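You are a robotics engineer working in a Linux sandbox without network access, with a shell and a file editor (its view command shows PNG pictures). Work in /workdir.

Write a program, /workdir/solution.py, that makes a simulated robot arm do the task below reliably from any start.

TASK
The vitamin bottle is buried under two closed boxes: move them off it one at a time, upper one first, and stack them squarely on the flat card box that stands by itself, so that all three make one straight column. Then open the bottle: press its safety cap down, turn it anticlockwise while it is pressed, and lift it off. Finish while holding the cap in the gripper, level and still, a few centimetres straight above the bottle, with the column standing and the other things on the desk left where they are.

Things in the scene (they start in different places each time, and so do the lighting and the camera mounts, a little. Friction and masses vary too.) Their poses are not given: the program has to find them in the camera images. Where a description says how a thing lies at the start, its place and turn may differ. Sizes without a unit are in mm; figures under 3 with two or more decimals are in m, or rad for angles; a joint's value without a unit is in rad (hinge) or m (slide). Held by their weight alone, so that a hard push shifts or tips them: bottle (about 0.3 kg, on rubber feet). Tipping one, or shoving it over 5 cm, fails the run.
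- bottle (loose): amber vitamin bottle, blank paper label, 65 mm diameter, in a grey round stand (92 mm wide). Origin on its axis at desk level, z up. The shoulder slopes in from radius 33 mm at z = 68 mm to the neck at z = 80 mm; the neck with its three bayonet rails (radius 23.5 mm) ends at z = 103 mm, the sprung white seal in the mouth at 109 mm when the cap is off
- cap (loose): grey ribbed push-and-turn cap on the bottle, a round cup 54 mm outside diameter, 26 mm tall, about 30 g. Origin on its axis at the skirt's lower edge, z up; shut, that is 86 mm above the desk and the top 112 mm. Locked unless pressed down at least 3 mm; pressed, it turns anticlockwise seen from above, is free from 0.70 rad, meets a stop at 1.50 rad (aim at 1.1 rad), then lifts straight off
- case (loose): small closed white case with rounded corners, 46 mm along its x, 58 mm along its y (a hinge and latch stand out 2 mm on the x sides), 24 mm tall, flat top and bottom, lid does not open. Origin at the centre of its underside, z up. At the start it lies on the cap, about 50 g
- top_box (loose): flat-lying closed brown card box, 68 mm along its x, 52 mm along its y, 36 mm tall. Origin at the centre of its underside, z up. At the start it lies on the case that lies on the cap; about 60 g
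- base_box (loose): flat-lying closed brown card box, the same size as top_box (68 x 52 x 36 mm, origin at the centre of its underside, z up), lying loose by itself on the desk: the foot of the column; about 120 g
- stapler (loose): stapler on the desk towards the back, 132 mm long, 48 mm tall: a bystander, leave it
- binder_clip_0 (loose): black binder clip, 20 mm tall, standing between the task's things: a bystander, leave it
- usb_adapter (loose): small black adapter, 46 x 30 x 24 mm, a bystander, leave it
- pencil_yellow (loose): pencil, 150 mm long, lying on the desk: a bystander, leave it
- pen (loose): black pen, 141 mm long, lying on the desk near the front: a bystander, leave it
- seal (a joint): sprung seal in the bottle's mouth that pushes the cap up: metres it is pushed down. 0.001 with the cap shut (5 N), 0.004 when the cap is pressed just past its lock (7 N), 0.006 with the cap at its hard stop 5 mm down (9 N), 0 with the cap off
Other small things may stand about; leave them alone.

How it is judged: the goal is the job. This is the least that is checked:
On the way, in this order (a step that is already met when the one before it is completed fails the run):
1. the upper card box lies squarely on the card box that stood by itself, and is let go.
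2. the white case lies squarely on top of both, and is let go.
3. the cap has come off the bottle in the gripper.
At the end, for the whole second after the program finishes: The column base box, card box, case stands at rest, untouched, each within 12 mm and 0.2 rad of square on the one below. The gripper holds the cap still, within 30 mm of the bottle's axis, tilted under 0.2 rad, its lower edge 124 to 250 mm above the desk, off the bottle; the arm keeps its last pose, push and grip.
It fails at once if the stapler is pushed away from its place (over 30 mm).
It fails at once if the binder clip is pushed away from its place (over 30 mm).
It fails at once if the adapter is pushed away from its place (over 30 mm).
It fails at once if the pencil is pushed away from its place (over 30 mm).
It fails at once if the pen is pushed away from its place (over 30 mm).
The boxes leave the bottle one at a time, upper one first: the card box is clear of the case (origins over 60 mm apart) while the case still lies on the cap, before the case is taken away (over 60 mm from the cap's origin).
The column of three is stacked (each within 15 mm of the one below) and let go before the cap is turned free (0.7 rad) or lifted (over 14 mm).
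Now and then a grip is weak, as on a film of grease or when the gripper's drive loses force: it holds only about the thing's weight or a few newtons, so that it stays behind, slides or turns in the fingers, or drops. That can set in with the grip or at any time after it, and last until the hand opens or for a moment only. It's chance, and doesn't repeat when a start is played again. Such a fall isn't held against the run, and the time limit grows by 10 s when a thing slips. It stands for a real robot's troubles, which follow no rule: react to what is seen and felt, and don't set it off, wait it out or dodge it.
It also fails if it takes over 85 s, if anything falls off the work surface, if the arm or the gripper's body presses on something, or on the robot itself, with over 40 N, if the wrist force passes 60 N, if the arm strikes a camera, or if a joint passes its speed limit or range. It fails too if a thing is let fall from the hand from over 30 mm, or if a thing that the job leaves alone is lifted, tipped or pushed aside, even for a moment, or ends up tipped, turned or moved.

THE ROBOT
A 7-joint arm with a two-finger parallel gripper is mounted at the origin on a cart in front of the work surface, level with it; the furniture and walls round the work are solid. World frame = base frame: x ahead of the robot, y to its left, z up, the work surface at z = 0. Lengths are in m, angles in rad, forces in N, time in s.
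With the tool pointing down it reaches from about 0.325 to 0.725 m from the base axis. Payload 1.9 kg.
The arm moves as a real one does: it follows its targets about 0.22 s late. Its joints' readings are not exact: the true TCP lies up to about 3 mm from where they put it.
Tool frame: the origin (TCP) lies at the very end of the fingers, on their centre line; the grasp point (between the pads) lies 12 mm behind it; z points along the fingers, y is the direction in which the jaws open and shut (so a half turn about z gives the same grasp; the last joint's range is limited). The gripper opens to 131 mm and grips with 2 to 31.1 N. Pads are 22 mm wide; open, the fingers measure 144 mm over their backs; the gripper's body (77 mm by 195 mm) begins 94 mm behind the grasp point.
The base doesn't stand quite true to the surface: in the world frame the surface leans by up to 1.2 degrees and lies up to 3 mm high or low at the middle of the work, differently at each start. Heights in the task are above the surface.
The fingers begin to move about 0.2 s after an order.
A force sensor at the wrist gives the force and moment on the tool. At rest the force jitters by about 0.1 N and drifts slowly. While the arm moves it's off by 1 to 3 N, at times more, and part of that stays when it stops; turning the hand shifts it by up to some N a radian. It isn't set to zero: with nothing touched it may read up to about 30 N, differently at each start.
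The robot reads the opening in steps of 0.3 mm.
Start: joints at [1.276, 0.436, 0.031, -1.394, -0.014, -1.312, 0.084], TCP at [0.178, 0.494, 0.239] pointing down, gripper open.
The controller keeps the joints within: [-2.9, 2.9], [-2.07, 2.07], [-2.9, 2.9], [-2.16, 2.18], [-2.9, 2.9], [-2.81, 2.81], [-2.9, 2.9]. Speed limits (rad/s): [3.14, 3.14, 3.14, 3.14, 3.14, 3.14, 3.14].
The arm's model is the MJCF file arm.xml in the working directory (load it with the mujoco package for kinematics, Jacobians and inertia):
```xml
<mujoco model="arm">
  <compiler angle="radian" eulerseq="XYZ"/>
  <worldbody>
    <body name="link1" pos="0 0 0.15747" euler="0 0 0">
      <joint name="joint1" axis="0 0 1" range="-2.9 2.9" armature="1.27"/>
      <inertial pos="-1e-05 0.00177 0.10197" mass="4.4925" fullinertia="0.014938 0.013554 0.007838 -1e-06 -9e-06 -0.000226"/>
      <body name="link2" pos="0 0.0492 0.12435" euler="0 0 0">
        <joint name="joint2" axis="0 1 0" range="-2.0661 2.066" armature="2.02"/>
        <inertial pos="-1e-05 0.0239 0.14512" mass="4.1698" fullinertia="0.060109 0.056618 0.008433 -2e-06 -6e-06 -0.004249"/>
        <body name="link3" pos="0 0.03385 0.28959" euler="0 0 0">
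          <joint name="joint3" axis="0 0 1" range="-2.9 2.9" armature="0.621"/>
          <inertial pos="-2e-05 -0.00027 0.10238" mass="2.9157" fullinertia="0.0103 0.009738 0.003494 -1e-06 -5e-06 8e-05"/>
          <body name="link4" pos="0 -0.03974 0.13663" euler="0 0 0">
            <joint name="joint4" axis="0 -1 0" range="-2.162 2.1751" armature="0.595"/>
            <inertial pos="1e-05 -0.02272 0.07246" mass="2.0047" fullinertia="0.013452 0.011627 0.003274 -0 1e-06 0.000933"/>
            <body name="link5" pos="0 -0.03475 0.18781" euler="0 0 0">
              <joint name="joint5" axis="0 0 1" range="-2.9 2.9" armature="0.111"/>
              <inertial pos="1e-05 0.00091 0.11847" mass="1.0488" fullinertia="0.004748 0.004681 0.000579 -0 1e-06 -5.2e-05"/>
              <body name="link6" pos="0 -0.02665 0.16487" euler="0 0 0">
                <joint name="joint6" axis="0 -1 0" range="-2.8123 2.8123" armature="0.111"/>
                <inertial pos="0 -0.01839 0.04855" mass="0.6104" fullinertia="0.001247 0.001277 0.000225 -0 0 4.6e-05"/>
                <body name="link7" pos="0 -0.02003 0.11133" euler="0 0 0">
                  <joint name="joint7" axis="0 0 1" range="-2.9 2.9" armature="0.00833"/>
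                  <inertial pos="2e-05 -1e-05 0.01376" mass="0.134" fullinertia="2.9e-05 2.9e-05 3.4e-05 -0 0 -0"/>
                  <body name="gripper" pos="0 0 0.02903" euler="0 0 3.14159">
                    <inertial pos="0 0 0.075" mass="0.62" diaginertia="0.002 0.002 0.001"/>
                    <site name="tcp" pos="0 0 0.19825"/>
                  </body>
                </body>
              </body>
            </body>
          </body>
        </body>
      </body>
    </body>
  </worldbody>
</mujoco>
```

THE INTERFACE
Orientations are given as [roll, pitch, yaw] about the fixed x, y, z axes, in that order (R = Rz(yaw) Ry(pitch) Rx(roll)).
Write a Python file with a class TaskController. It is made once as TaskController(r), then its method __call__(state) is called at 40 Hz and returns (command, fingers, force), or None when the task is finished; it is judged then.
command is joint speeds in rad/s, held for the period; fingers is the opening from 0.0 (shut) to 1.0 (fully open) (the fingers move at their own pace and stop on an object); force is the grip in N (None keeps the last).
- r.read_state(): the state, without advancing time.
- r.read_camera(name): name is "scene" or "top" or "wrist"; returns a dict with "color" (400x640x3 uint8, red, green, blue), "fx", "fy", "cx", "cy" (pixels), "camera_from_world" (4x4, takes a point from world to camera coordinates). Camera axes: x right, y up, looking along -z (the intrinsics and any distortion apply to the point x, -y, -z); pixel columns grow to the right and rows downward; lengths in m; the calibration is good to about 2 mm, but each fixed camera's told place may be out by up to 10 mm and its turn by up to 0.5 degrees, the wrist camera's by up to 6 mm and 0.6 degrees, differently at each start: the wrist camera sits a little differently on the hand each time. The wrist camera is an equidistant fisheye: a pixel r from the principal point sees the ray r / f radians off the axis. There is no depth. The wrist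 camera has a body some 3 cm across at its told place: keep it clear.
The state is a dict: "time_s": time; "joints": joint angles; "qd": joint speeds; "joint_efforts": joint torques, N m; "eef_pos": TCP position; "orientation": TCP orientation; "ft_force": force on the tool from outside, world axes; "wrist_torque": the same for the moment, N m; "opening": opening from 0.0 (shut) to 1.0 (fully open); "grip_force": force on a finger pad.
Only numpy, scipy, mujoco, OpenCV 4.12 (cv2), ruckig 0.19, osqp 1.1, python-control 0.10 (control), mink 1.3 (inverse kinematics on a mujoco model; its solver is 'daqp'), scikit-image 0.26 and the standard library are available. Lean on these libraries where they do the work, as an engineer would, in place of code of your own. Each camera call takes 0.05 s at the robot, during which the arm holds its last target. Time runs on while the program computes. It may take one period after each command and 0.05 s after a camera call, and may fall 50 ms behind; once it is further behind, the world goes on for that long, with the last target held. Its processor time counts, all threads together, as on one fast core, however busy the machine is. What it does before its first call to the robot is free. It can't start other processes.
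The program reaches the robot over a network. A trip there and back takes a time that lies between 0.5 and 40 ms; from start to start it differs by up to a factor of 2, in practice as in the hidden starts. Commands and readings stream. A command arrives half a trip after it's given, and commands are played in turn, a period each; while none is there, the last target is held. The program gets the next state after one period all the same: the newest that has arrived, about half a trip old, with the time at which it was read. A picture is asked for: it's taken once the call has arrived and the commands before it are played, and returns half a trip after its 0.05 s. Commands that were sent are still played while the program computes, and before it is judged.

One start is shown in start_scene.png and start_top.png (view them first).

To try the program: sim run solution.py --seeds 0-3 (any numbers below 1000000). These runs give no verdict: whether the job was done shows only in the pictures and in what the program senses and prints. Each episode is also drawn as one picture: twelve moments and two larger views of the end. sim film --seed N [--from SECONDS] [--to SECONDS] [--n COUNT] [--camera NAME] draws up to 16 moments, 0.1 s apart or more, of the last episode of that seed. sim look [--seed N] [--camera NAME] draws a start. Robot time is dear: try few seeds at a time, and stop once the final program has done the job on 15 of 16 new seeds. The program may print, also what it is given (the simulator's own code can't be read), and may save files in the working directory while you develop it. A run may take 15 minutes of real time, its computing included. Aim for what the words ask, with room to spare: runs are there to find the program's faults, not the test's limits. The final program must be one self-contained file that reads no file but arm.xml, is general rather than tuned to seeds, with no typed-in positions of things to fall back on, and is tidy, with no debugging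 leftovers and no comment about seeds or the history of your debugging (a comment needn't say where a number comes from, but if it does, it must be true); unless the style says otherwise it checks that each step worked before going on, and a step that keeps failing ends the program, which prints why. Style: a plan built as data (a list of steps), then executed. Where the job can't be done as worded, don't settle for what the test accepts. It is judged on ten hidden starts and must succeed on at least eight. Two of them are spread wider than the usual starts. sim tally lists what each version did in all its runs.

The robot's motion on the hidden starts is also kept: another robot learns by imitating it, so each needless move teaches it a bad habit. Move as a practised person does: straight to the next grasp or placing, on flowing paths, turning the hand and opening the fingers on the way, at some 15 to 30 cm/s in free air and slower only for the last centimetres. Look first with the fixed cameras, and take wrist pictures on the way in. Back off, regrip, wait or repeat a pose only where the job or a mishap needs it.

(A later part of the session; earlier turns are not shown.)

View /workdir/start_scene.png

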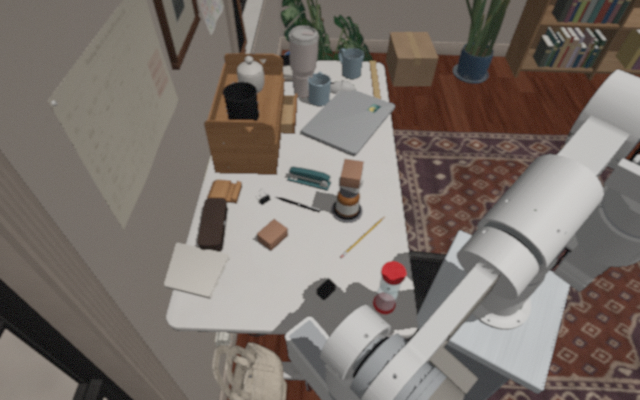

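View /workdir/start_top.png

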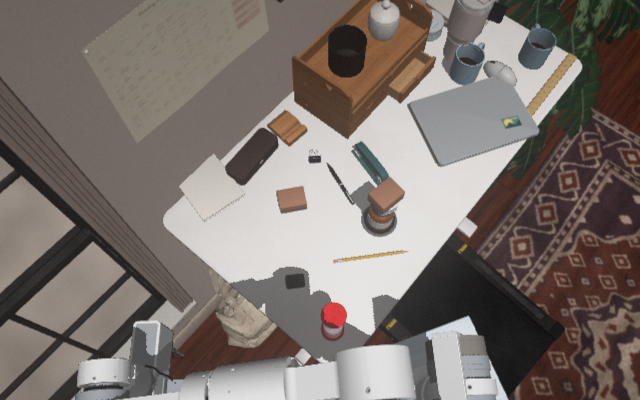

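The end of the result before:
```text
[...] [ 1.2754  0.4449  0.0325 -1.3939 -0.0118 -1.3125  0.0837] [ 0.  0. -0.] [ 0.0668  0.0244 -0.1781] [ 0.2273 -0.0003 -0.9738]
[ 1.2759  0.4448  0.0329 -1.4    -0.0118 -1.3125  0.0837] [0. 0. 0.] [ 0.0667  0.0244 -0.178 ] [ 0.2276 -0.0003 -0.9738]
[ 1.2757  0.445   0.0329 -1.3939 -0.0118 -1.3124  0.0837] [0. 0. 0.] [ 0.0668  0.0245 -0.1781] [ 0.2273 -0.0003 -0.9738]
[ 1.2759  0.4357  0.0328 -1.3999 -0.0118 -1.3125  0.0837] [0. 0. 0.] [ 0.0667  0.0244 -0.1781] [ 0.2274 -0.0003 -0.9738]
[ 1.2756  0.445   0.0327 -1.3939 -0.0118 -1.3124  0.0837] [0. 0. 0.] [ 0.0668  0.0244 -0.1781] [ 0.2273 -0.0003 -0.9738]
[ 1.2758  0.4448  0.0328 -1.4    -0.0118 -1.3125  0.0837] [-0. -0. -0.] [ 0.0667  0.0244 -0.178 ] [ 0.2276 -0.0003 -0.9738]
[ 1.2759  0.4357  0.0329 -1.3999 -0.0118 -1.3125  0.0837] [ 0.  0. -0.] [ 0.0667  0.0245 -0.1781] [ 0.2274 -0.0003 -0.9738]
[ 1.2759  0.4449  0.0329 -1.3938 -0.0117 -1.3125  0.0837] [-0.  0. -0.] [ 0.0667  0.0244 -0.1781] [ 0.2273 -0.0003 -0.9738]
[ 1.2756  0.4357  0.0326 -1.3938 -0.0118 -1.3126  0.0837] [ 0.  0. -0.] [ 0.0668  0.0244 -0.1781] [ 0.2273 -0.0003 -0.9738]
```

```bash
cd /workdir; (sed '/^if __name__/,$d' dev/coarse.py; cat <<'E'
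import mujoco, pickle, time
from scipy.spatial.transform import Rotation as Ro
DT=.025
class TaskController:
    def __init__(s,r):
        s.r=r; s.m=mujoco.MjModel.from_xml_path('arm.xml'); s.d=mujoco.MjData(s.m)
        s.st=r.read_state(); s.q=s.st['joints'].copy(); s.pose=np.r_[s.st['eef_pos'],s.st['orientation'][2]]
        s.f=1.; s.force=20.; s.log=[]; s.pics=[]; s.g=s.run()
    def pic(s,name='wrist',tag=''):
        c=s.r.read_camera(name); c['name']=name; c['tag']=tag; c['i']=len(s.log); c['state']=s.r.read_state(); s.pics.append(c); return c
    def ik(s,p):
        q=s.q.copy(); R=Ro.from_euler('xyz',[np.pi,0,p[3]])
        for k in range(3):
            s.d.qpos[:]=q; mujoco.mj_kinematics(s.m,s.d); mujoco.mj_comPos(s.m,s.d)
            J=np.zeros((6,7)); mujoco.mj_jacSite(s.m,s.d,J[:3],J[3:],0)
            e=np.r_[p[:3]-s.d.site_xpos[0],(R*Ro.from_matrix(s.d.site_xmat[0].reshape(3,3)).inv()).as_rotvec()]
            W=np.diag([1,1,.01,1,1,1,1]); q+=W@J.T@np.linalg.solve(J@W@J.T+1e-7*np.eye(6),e)
        return q
    def go(s,p,T,snaps=(),stop=None):
        a=s.pose.copy(); n=int(T/DT)
        for k in range(1,n+1):
            u=k/n; s.pose=a+(np.array(p)-a)*(u**3*(10-15*u+6*u*u) if stop is None else u)
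            yield
            if any(int(x*n)==k for x in snaps): s.pic(tag='moving')
            if stop and stop(): return
    def wait(s,T):
        for k in range(int(T/DT)): yield
    def run(s):
        b,t=coarse(s.pic('top'),s.pic('scene')); 
        B=(np.array(b[1])+b[2])/2; Tp=(np.array(t[1])+t[2])/2
        w=lambda a,ref:ref+(a-ref+np.pi/2)%np.pi-np.pi/2
        yt=w(t[1][2],.5); yb=w(b[1][2],yt)
        print(B,Tp)
        yield from s.go([*Tp[:2],.24,yt],2.6,(.5,.65,.8,.95)); yield from s.wait(.6); s.pic(tag='above')
        s.f=.68
        yield from s.go([*Tp[:2],.15,yt],1.,(.5,)); yield from s.wait(.4); s.pic(tag='pre')
        s.f=0; yield from s.wait(1.); s.pic(tag='grip')
        yield from s.go([*Tp[:2],.19,yt],.7); s.pic(tag='lift')
        yield from s.go([*B[:2],.19,yb],1.6,(.25,.5,.8))
        yield from s.go([*B[:2],.065,yb],1.,(.5,)); yield from s.wait(.4); s.pic(tag='hover')
        f0=s.st['ft_force'][2]
        yield from s.go([*B[:2],.035,yb],2.,stop=lambda:s.st['ft_force'][2]-f0>4); yield from s.wait(.6)
        s.f=.62; yield from s.wait(.7); s.pic(tag='placed')
        yield from s.go([*B[:2],.2,yb],1.,(.6,)); s.pic('top'); s.pic('scene')
        yield from s.go([*Tp[:2],.2,yt],1.6,(.3,.5,.8)); yield from s.wait(.4); s.pic(tag='case')
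        yield from s.go([*Tp[:2],.16,yt+1.2],1.2); yield from s.wait(.4); s.pic(tag='case2')
        pickle.dump((s.log,s.pics),open('data/ex_%d.pkl'%(Tp[0]*1000),'wb'))
    def __call__(s,st):
        s.st=st
        try: next(s.g)
        except StopIteration: return None
        q=s.ik(s.pose); v=np.clip((q-s.q)/DT,-2,2); s.q=s.q+v*DT
        s.log.append(dict(st,qt=s.q.copy(),pose=s.pose.copy(),f=s.f))
        return v,s.f,s.force
E
) > dev/explore.py; sim run dev/explore.py --seeds 4; sim run dev/explore.py --seeds 6; ls data
```

```text
seed 4: ran (19.02 s)
  peaks (forces smoothed over 0.04 s; joint_speed as a share of its limit): {'wrist_N': 21.05, 'joint_speed': 0.56}
  printed:
    [4.17310120e-01 4.22602444e-02 9.73548430e-01 6.76913376e+01
     5.10393658e+01] [ 0.53414932 -0.08424537  0.45047012 64.63088417 51.55208397]
seed 4 drawn, picture: /workdir/pics/film_15_4.png
1 run
seed 6: ran (19.35 s, 0.08 s of it while the program computed)
  peaks (forces smoothed over 0.04 s; joint_speed as a share of its limit): {'wrist_N': 11.92, 'joint_speed': 0.62}
  printed:
    [ 0.57984882  0.18524083  1.85679303 66.76383209 49.95426941] [ 0.52429965 -0.07556998  0.2193888  66.94802094 51.83442497]
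seed 6 drawn, picture: /workdir/pics/film_16_6.png
1 run
ex_524.pkl
ex_534.pkl
s0.pkl
s1.pkl
s10.pkl
s11.pkl
s2.pkl
s3.pkl
s4.pkl
s5.pkl
s6.pkl
s7.pkl
s8.pkl
s9.pkl
```

```bash
cd /workdir; python -c "import matplotlib; print(matplotlib.__version__)"; cat > dev/mont.py <<'E'
import pickle,sys,cv2,numpy as np
log,pics=pickle.load(open(sys.argv[1],'rb'))
ims=[]
for i,p in enumerate(pics):
    if p['name']!='wrist': continue
    o=p['color'][...,::-1].copy(); cv2.putText(o,f"{i} {p['tag']}",(5,20),0,.7,(0,255,0),2); ims.append(o)
while len(ims)%4: ims.append(0*ims[0])
cv2.imwrite(sys.argv[2],cv2.resize(np.vstack([np.hstack(ims[k:k+4]) for k in range(0,len(ims),4)]),None,fx=.78,fy=.78,interpolation=cv2.INTER_AREA))
E
python dev/mont.py data/ex_534.pkl m.png;python dev/mont.py data/ex_524.pkl m2.png
```

View /workdir/m.png

View /workdir/pics/film_15_4.png

```text
3.11.2
```

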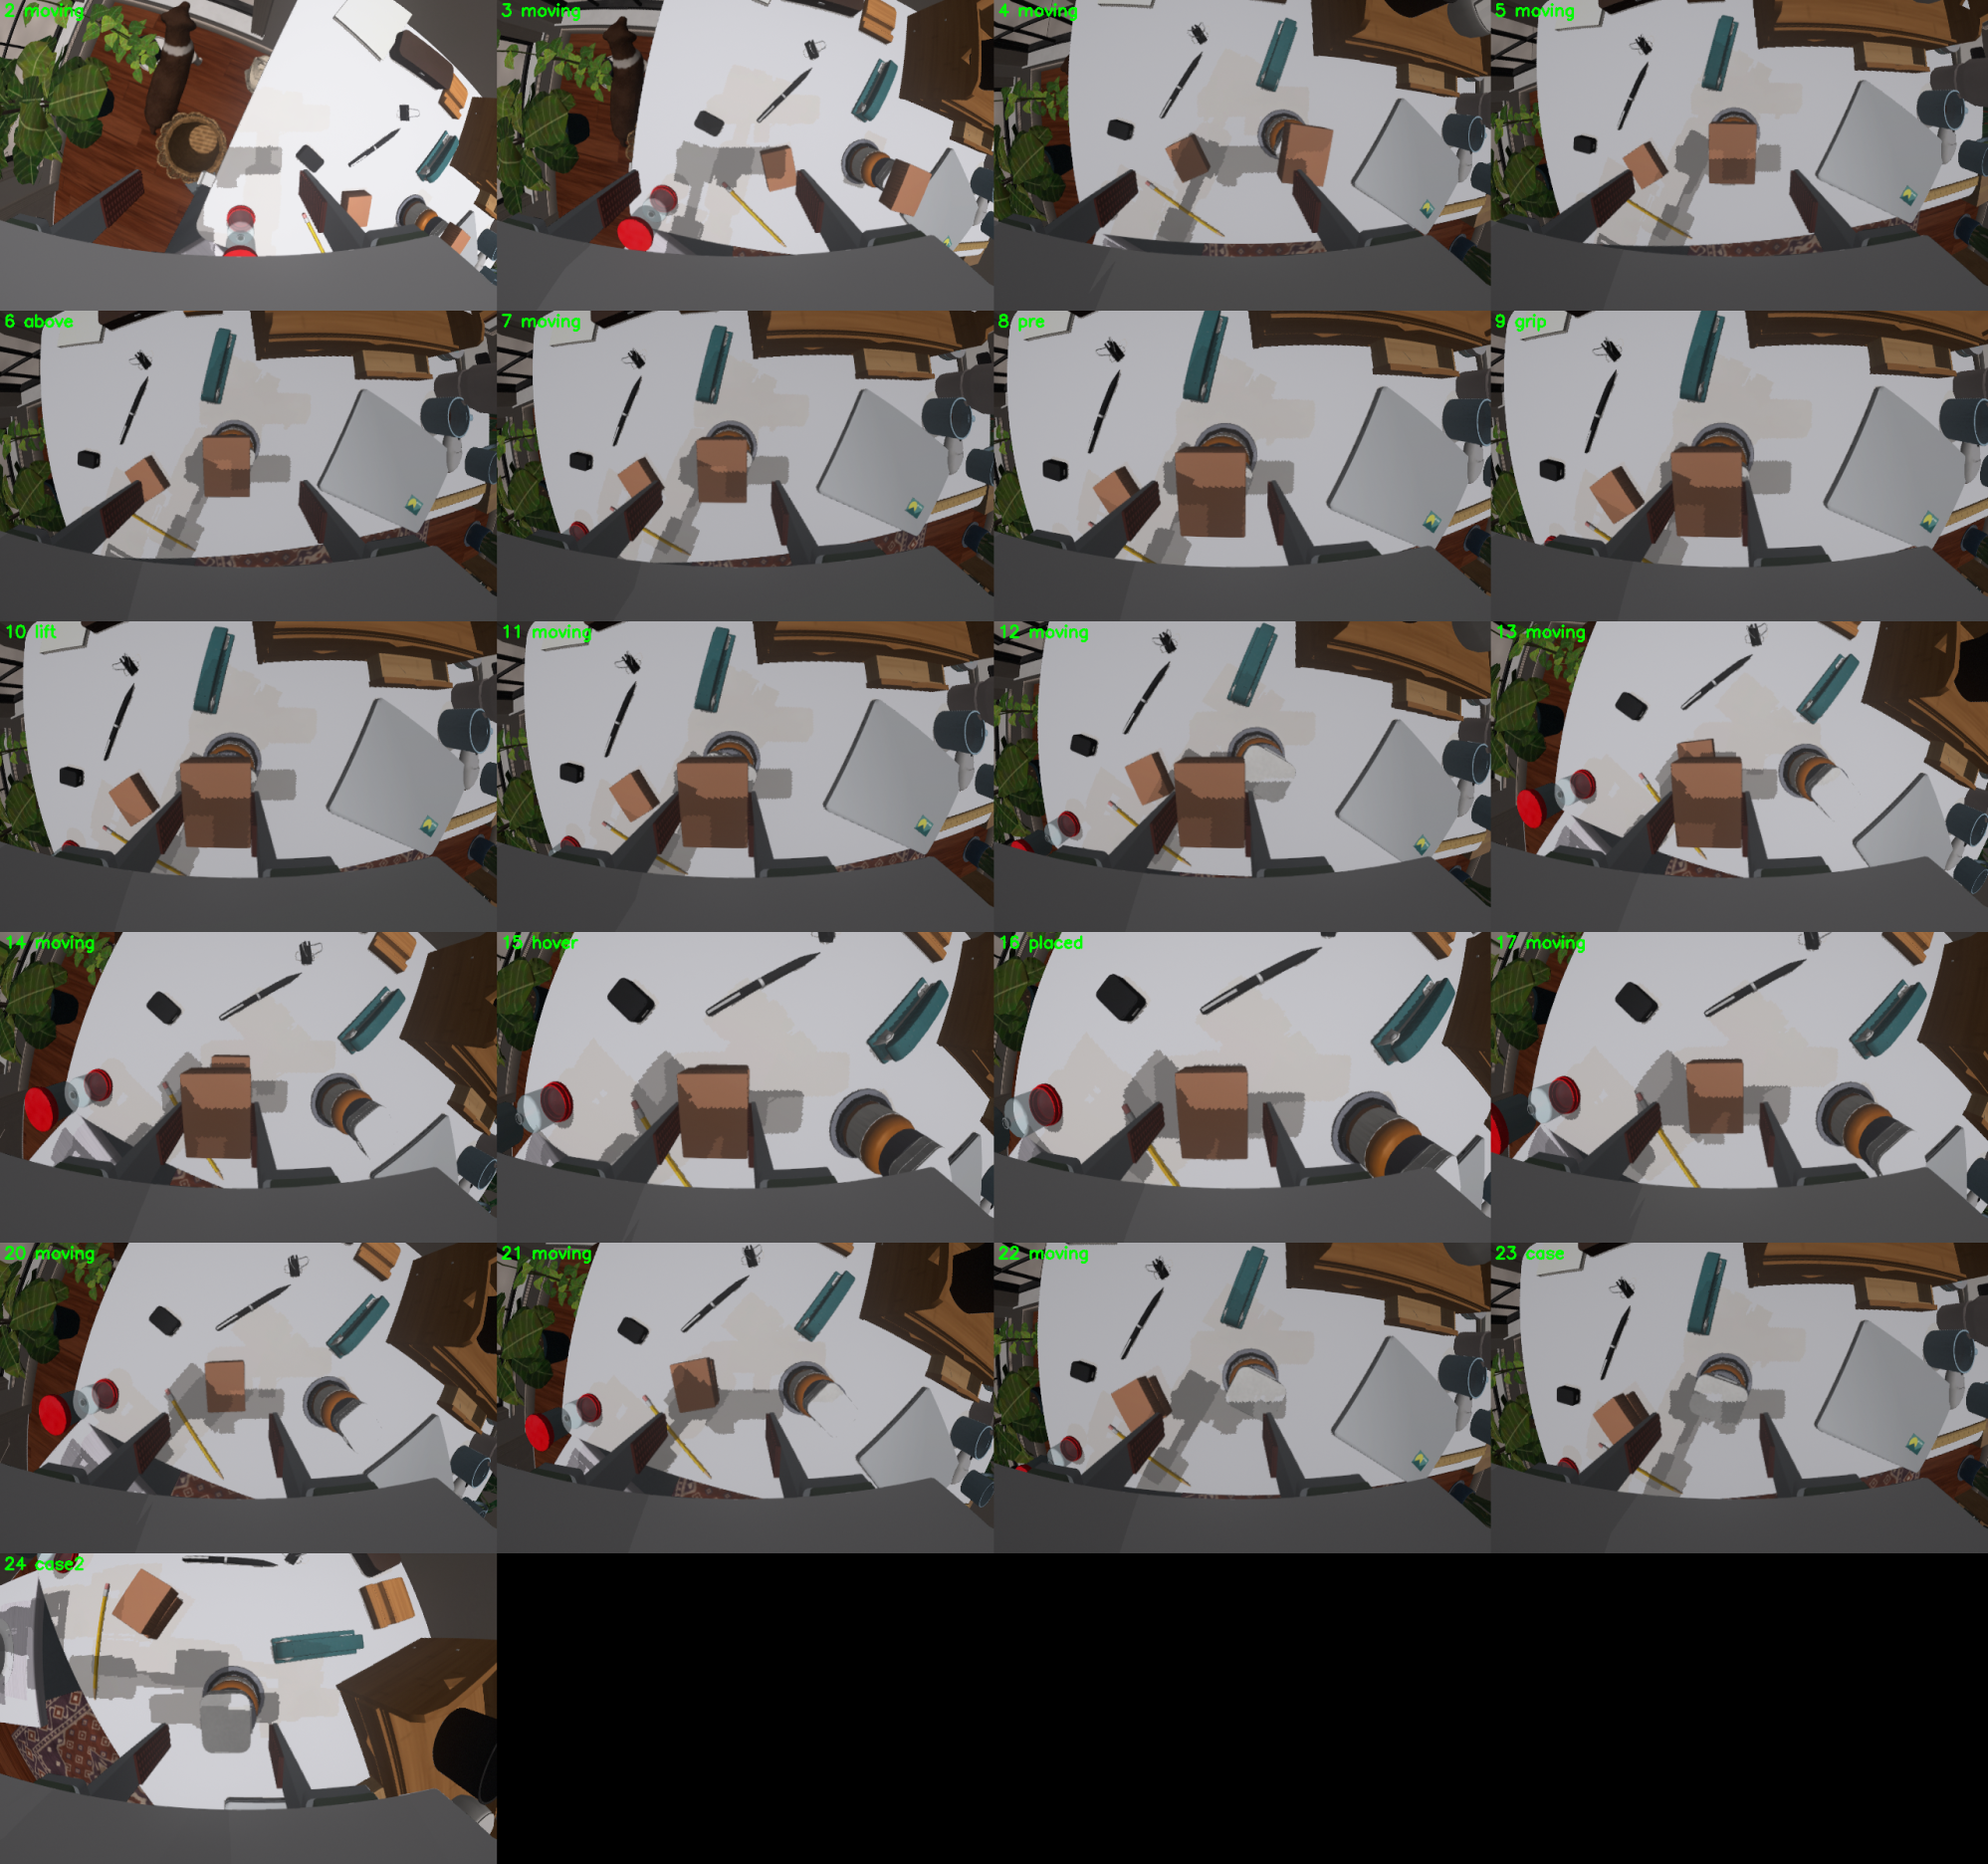

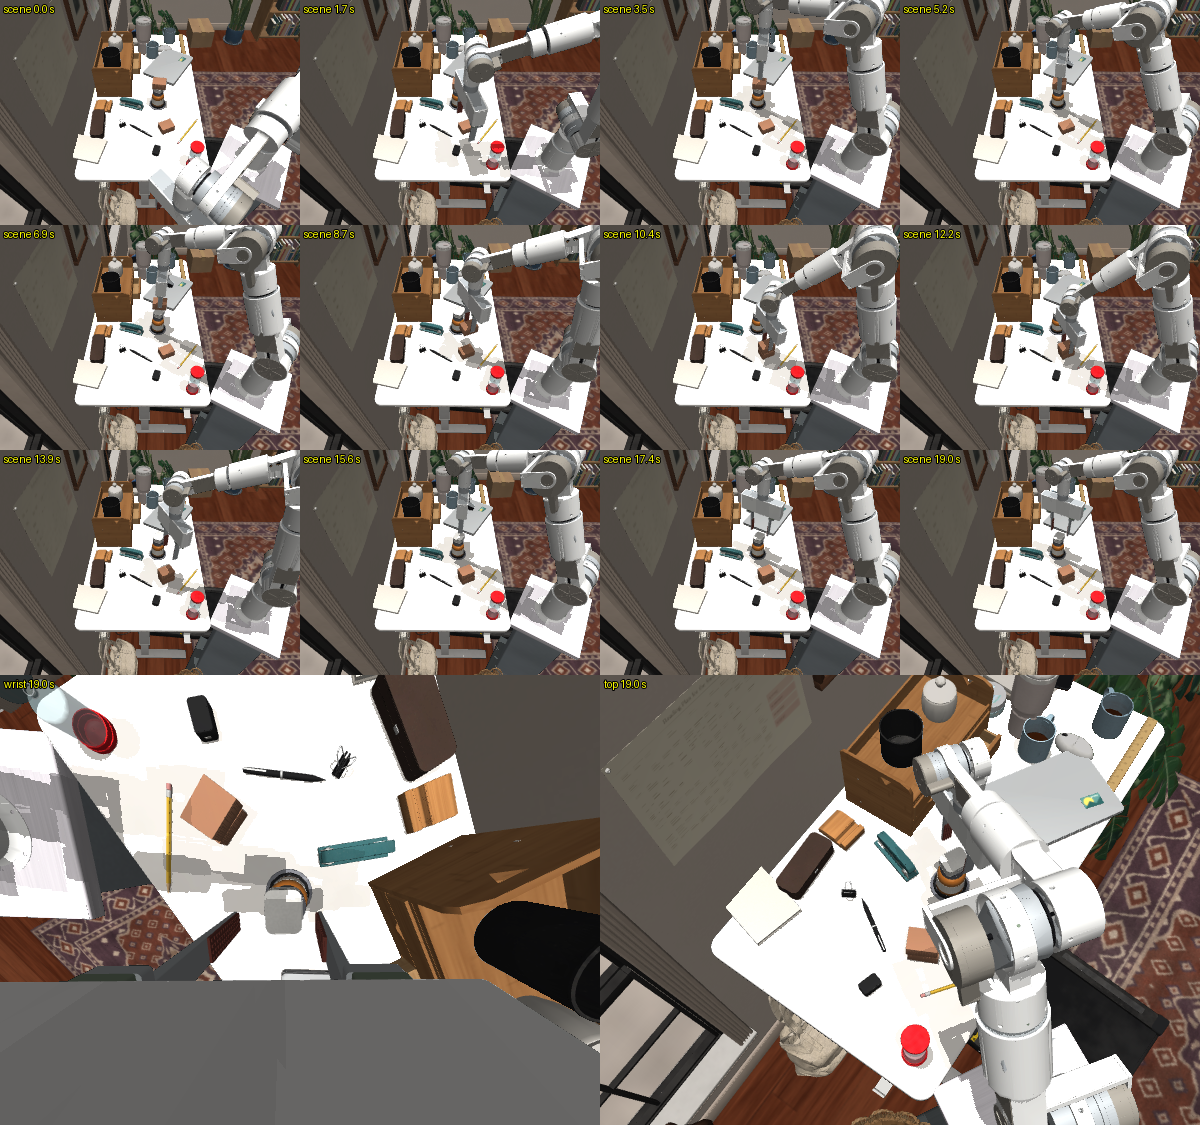

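```bash
cd /workdir; cat > dev/z.py <<'E'
import pickle,sys,cv2,numpy as np
rows=[]
def proj(c,P):
    p=c['camera_from_world']@np.r_[P,1]; x,y,z=p[0],-p[1],-p[2]
    k=np.arctan2(np.hypot(x,y),z)/np.hypot(x,y) if c['name']=='wrist' else 1/z
    return c['cx']+c['fx']*x*k,c['cy']+c['fy']*y*k
for f,P in (('534',[.534,-.084,.11]),('524',[.524,-.075,.11])):
    log,pics=pickle.load(open(f'data/ex_{f}.pkl','rb')); ims=[]
    for i in (12,13,14,15,18,19,20,21,22,23):
        c=pics[i]; u,v=proj(c,P); h=70 if c['name']=='wrist' else 35
        o=cv2.resize(cv2.getRectSubPix(c['color'],(2*h,2*h),(round(u)+.5,round(v)+.5))[...,::-1],(400,400),interpolation=cv2.INTER_CUBIC); cv2.putText(o,str(i),(5,20),0,.7,(0,255,0),2); ims.append(o)
    rows+=[np.hstack(ims[:5]),np.hstack(ims[5:])]
cv2.imwrite('m.png',np.vstack(rows))
import matplotlib; matplotlib.use('Agg'); import matplotlib.pyplot as P
fig,a=P.subplots(6,2,figsize=(20,16))
for j,f in enumerate(('534','524')):
    log,pics=pickle.load(open(f'data/ex_{f}.pkl','rb')); g=lambda k:np.array([l[k] for l in log]); t=g('time_s')
    a[0,j].plot(t,g('eef_pos')); a[0,j].plot(t,g('pose')[:,:3],':')
    e=g('eef_pos')[9:]-g('pose')[:-9,:3]; a[1,j].plot(t[9:],e*1000); a[1,j].set_ylim(-10,10)
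    a[2,j].plot(t[9:],(g('joints')[9:]-g('qt')[:-9])*1000); a[2,j].set_ylim(-20,20)
    a[3,j].plot(t,g('ft_force')-g('ft_force')[0]); a[4,j].plot(t,g('opening')*131,t,g('grip_force'),t,g('f')*131); a[5,j].plot(t[1:],np.diff(t))
for x in a.flat:x.grid()
P.tight_layout();P.savefig('m2.png')
E
python dev/z.py
```

View /workdir/m.png

View /workdir/m2.png

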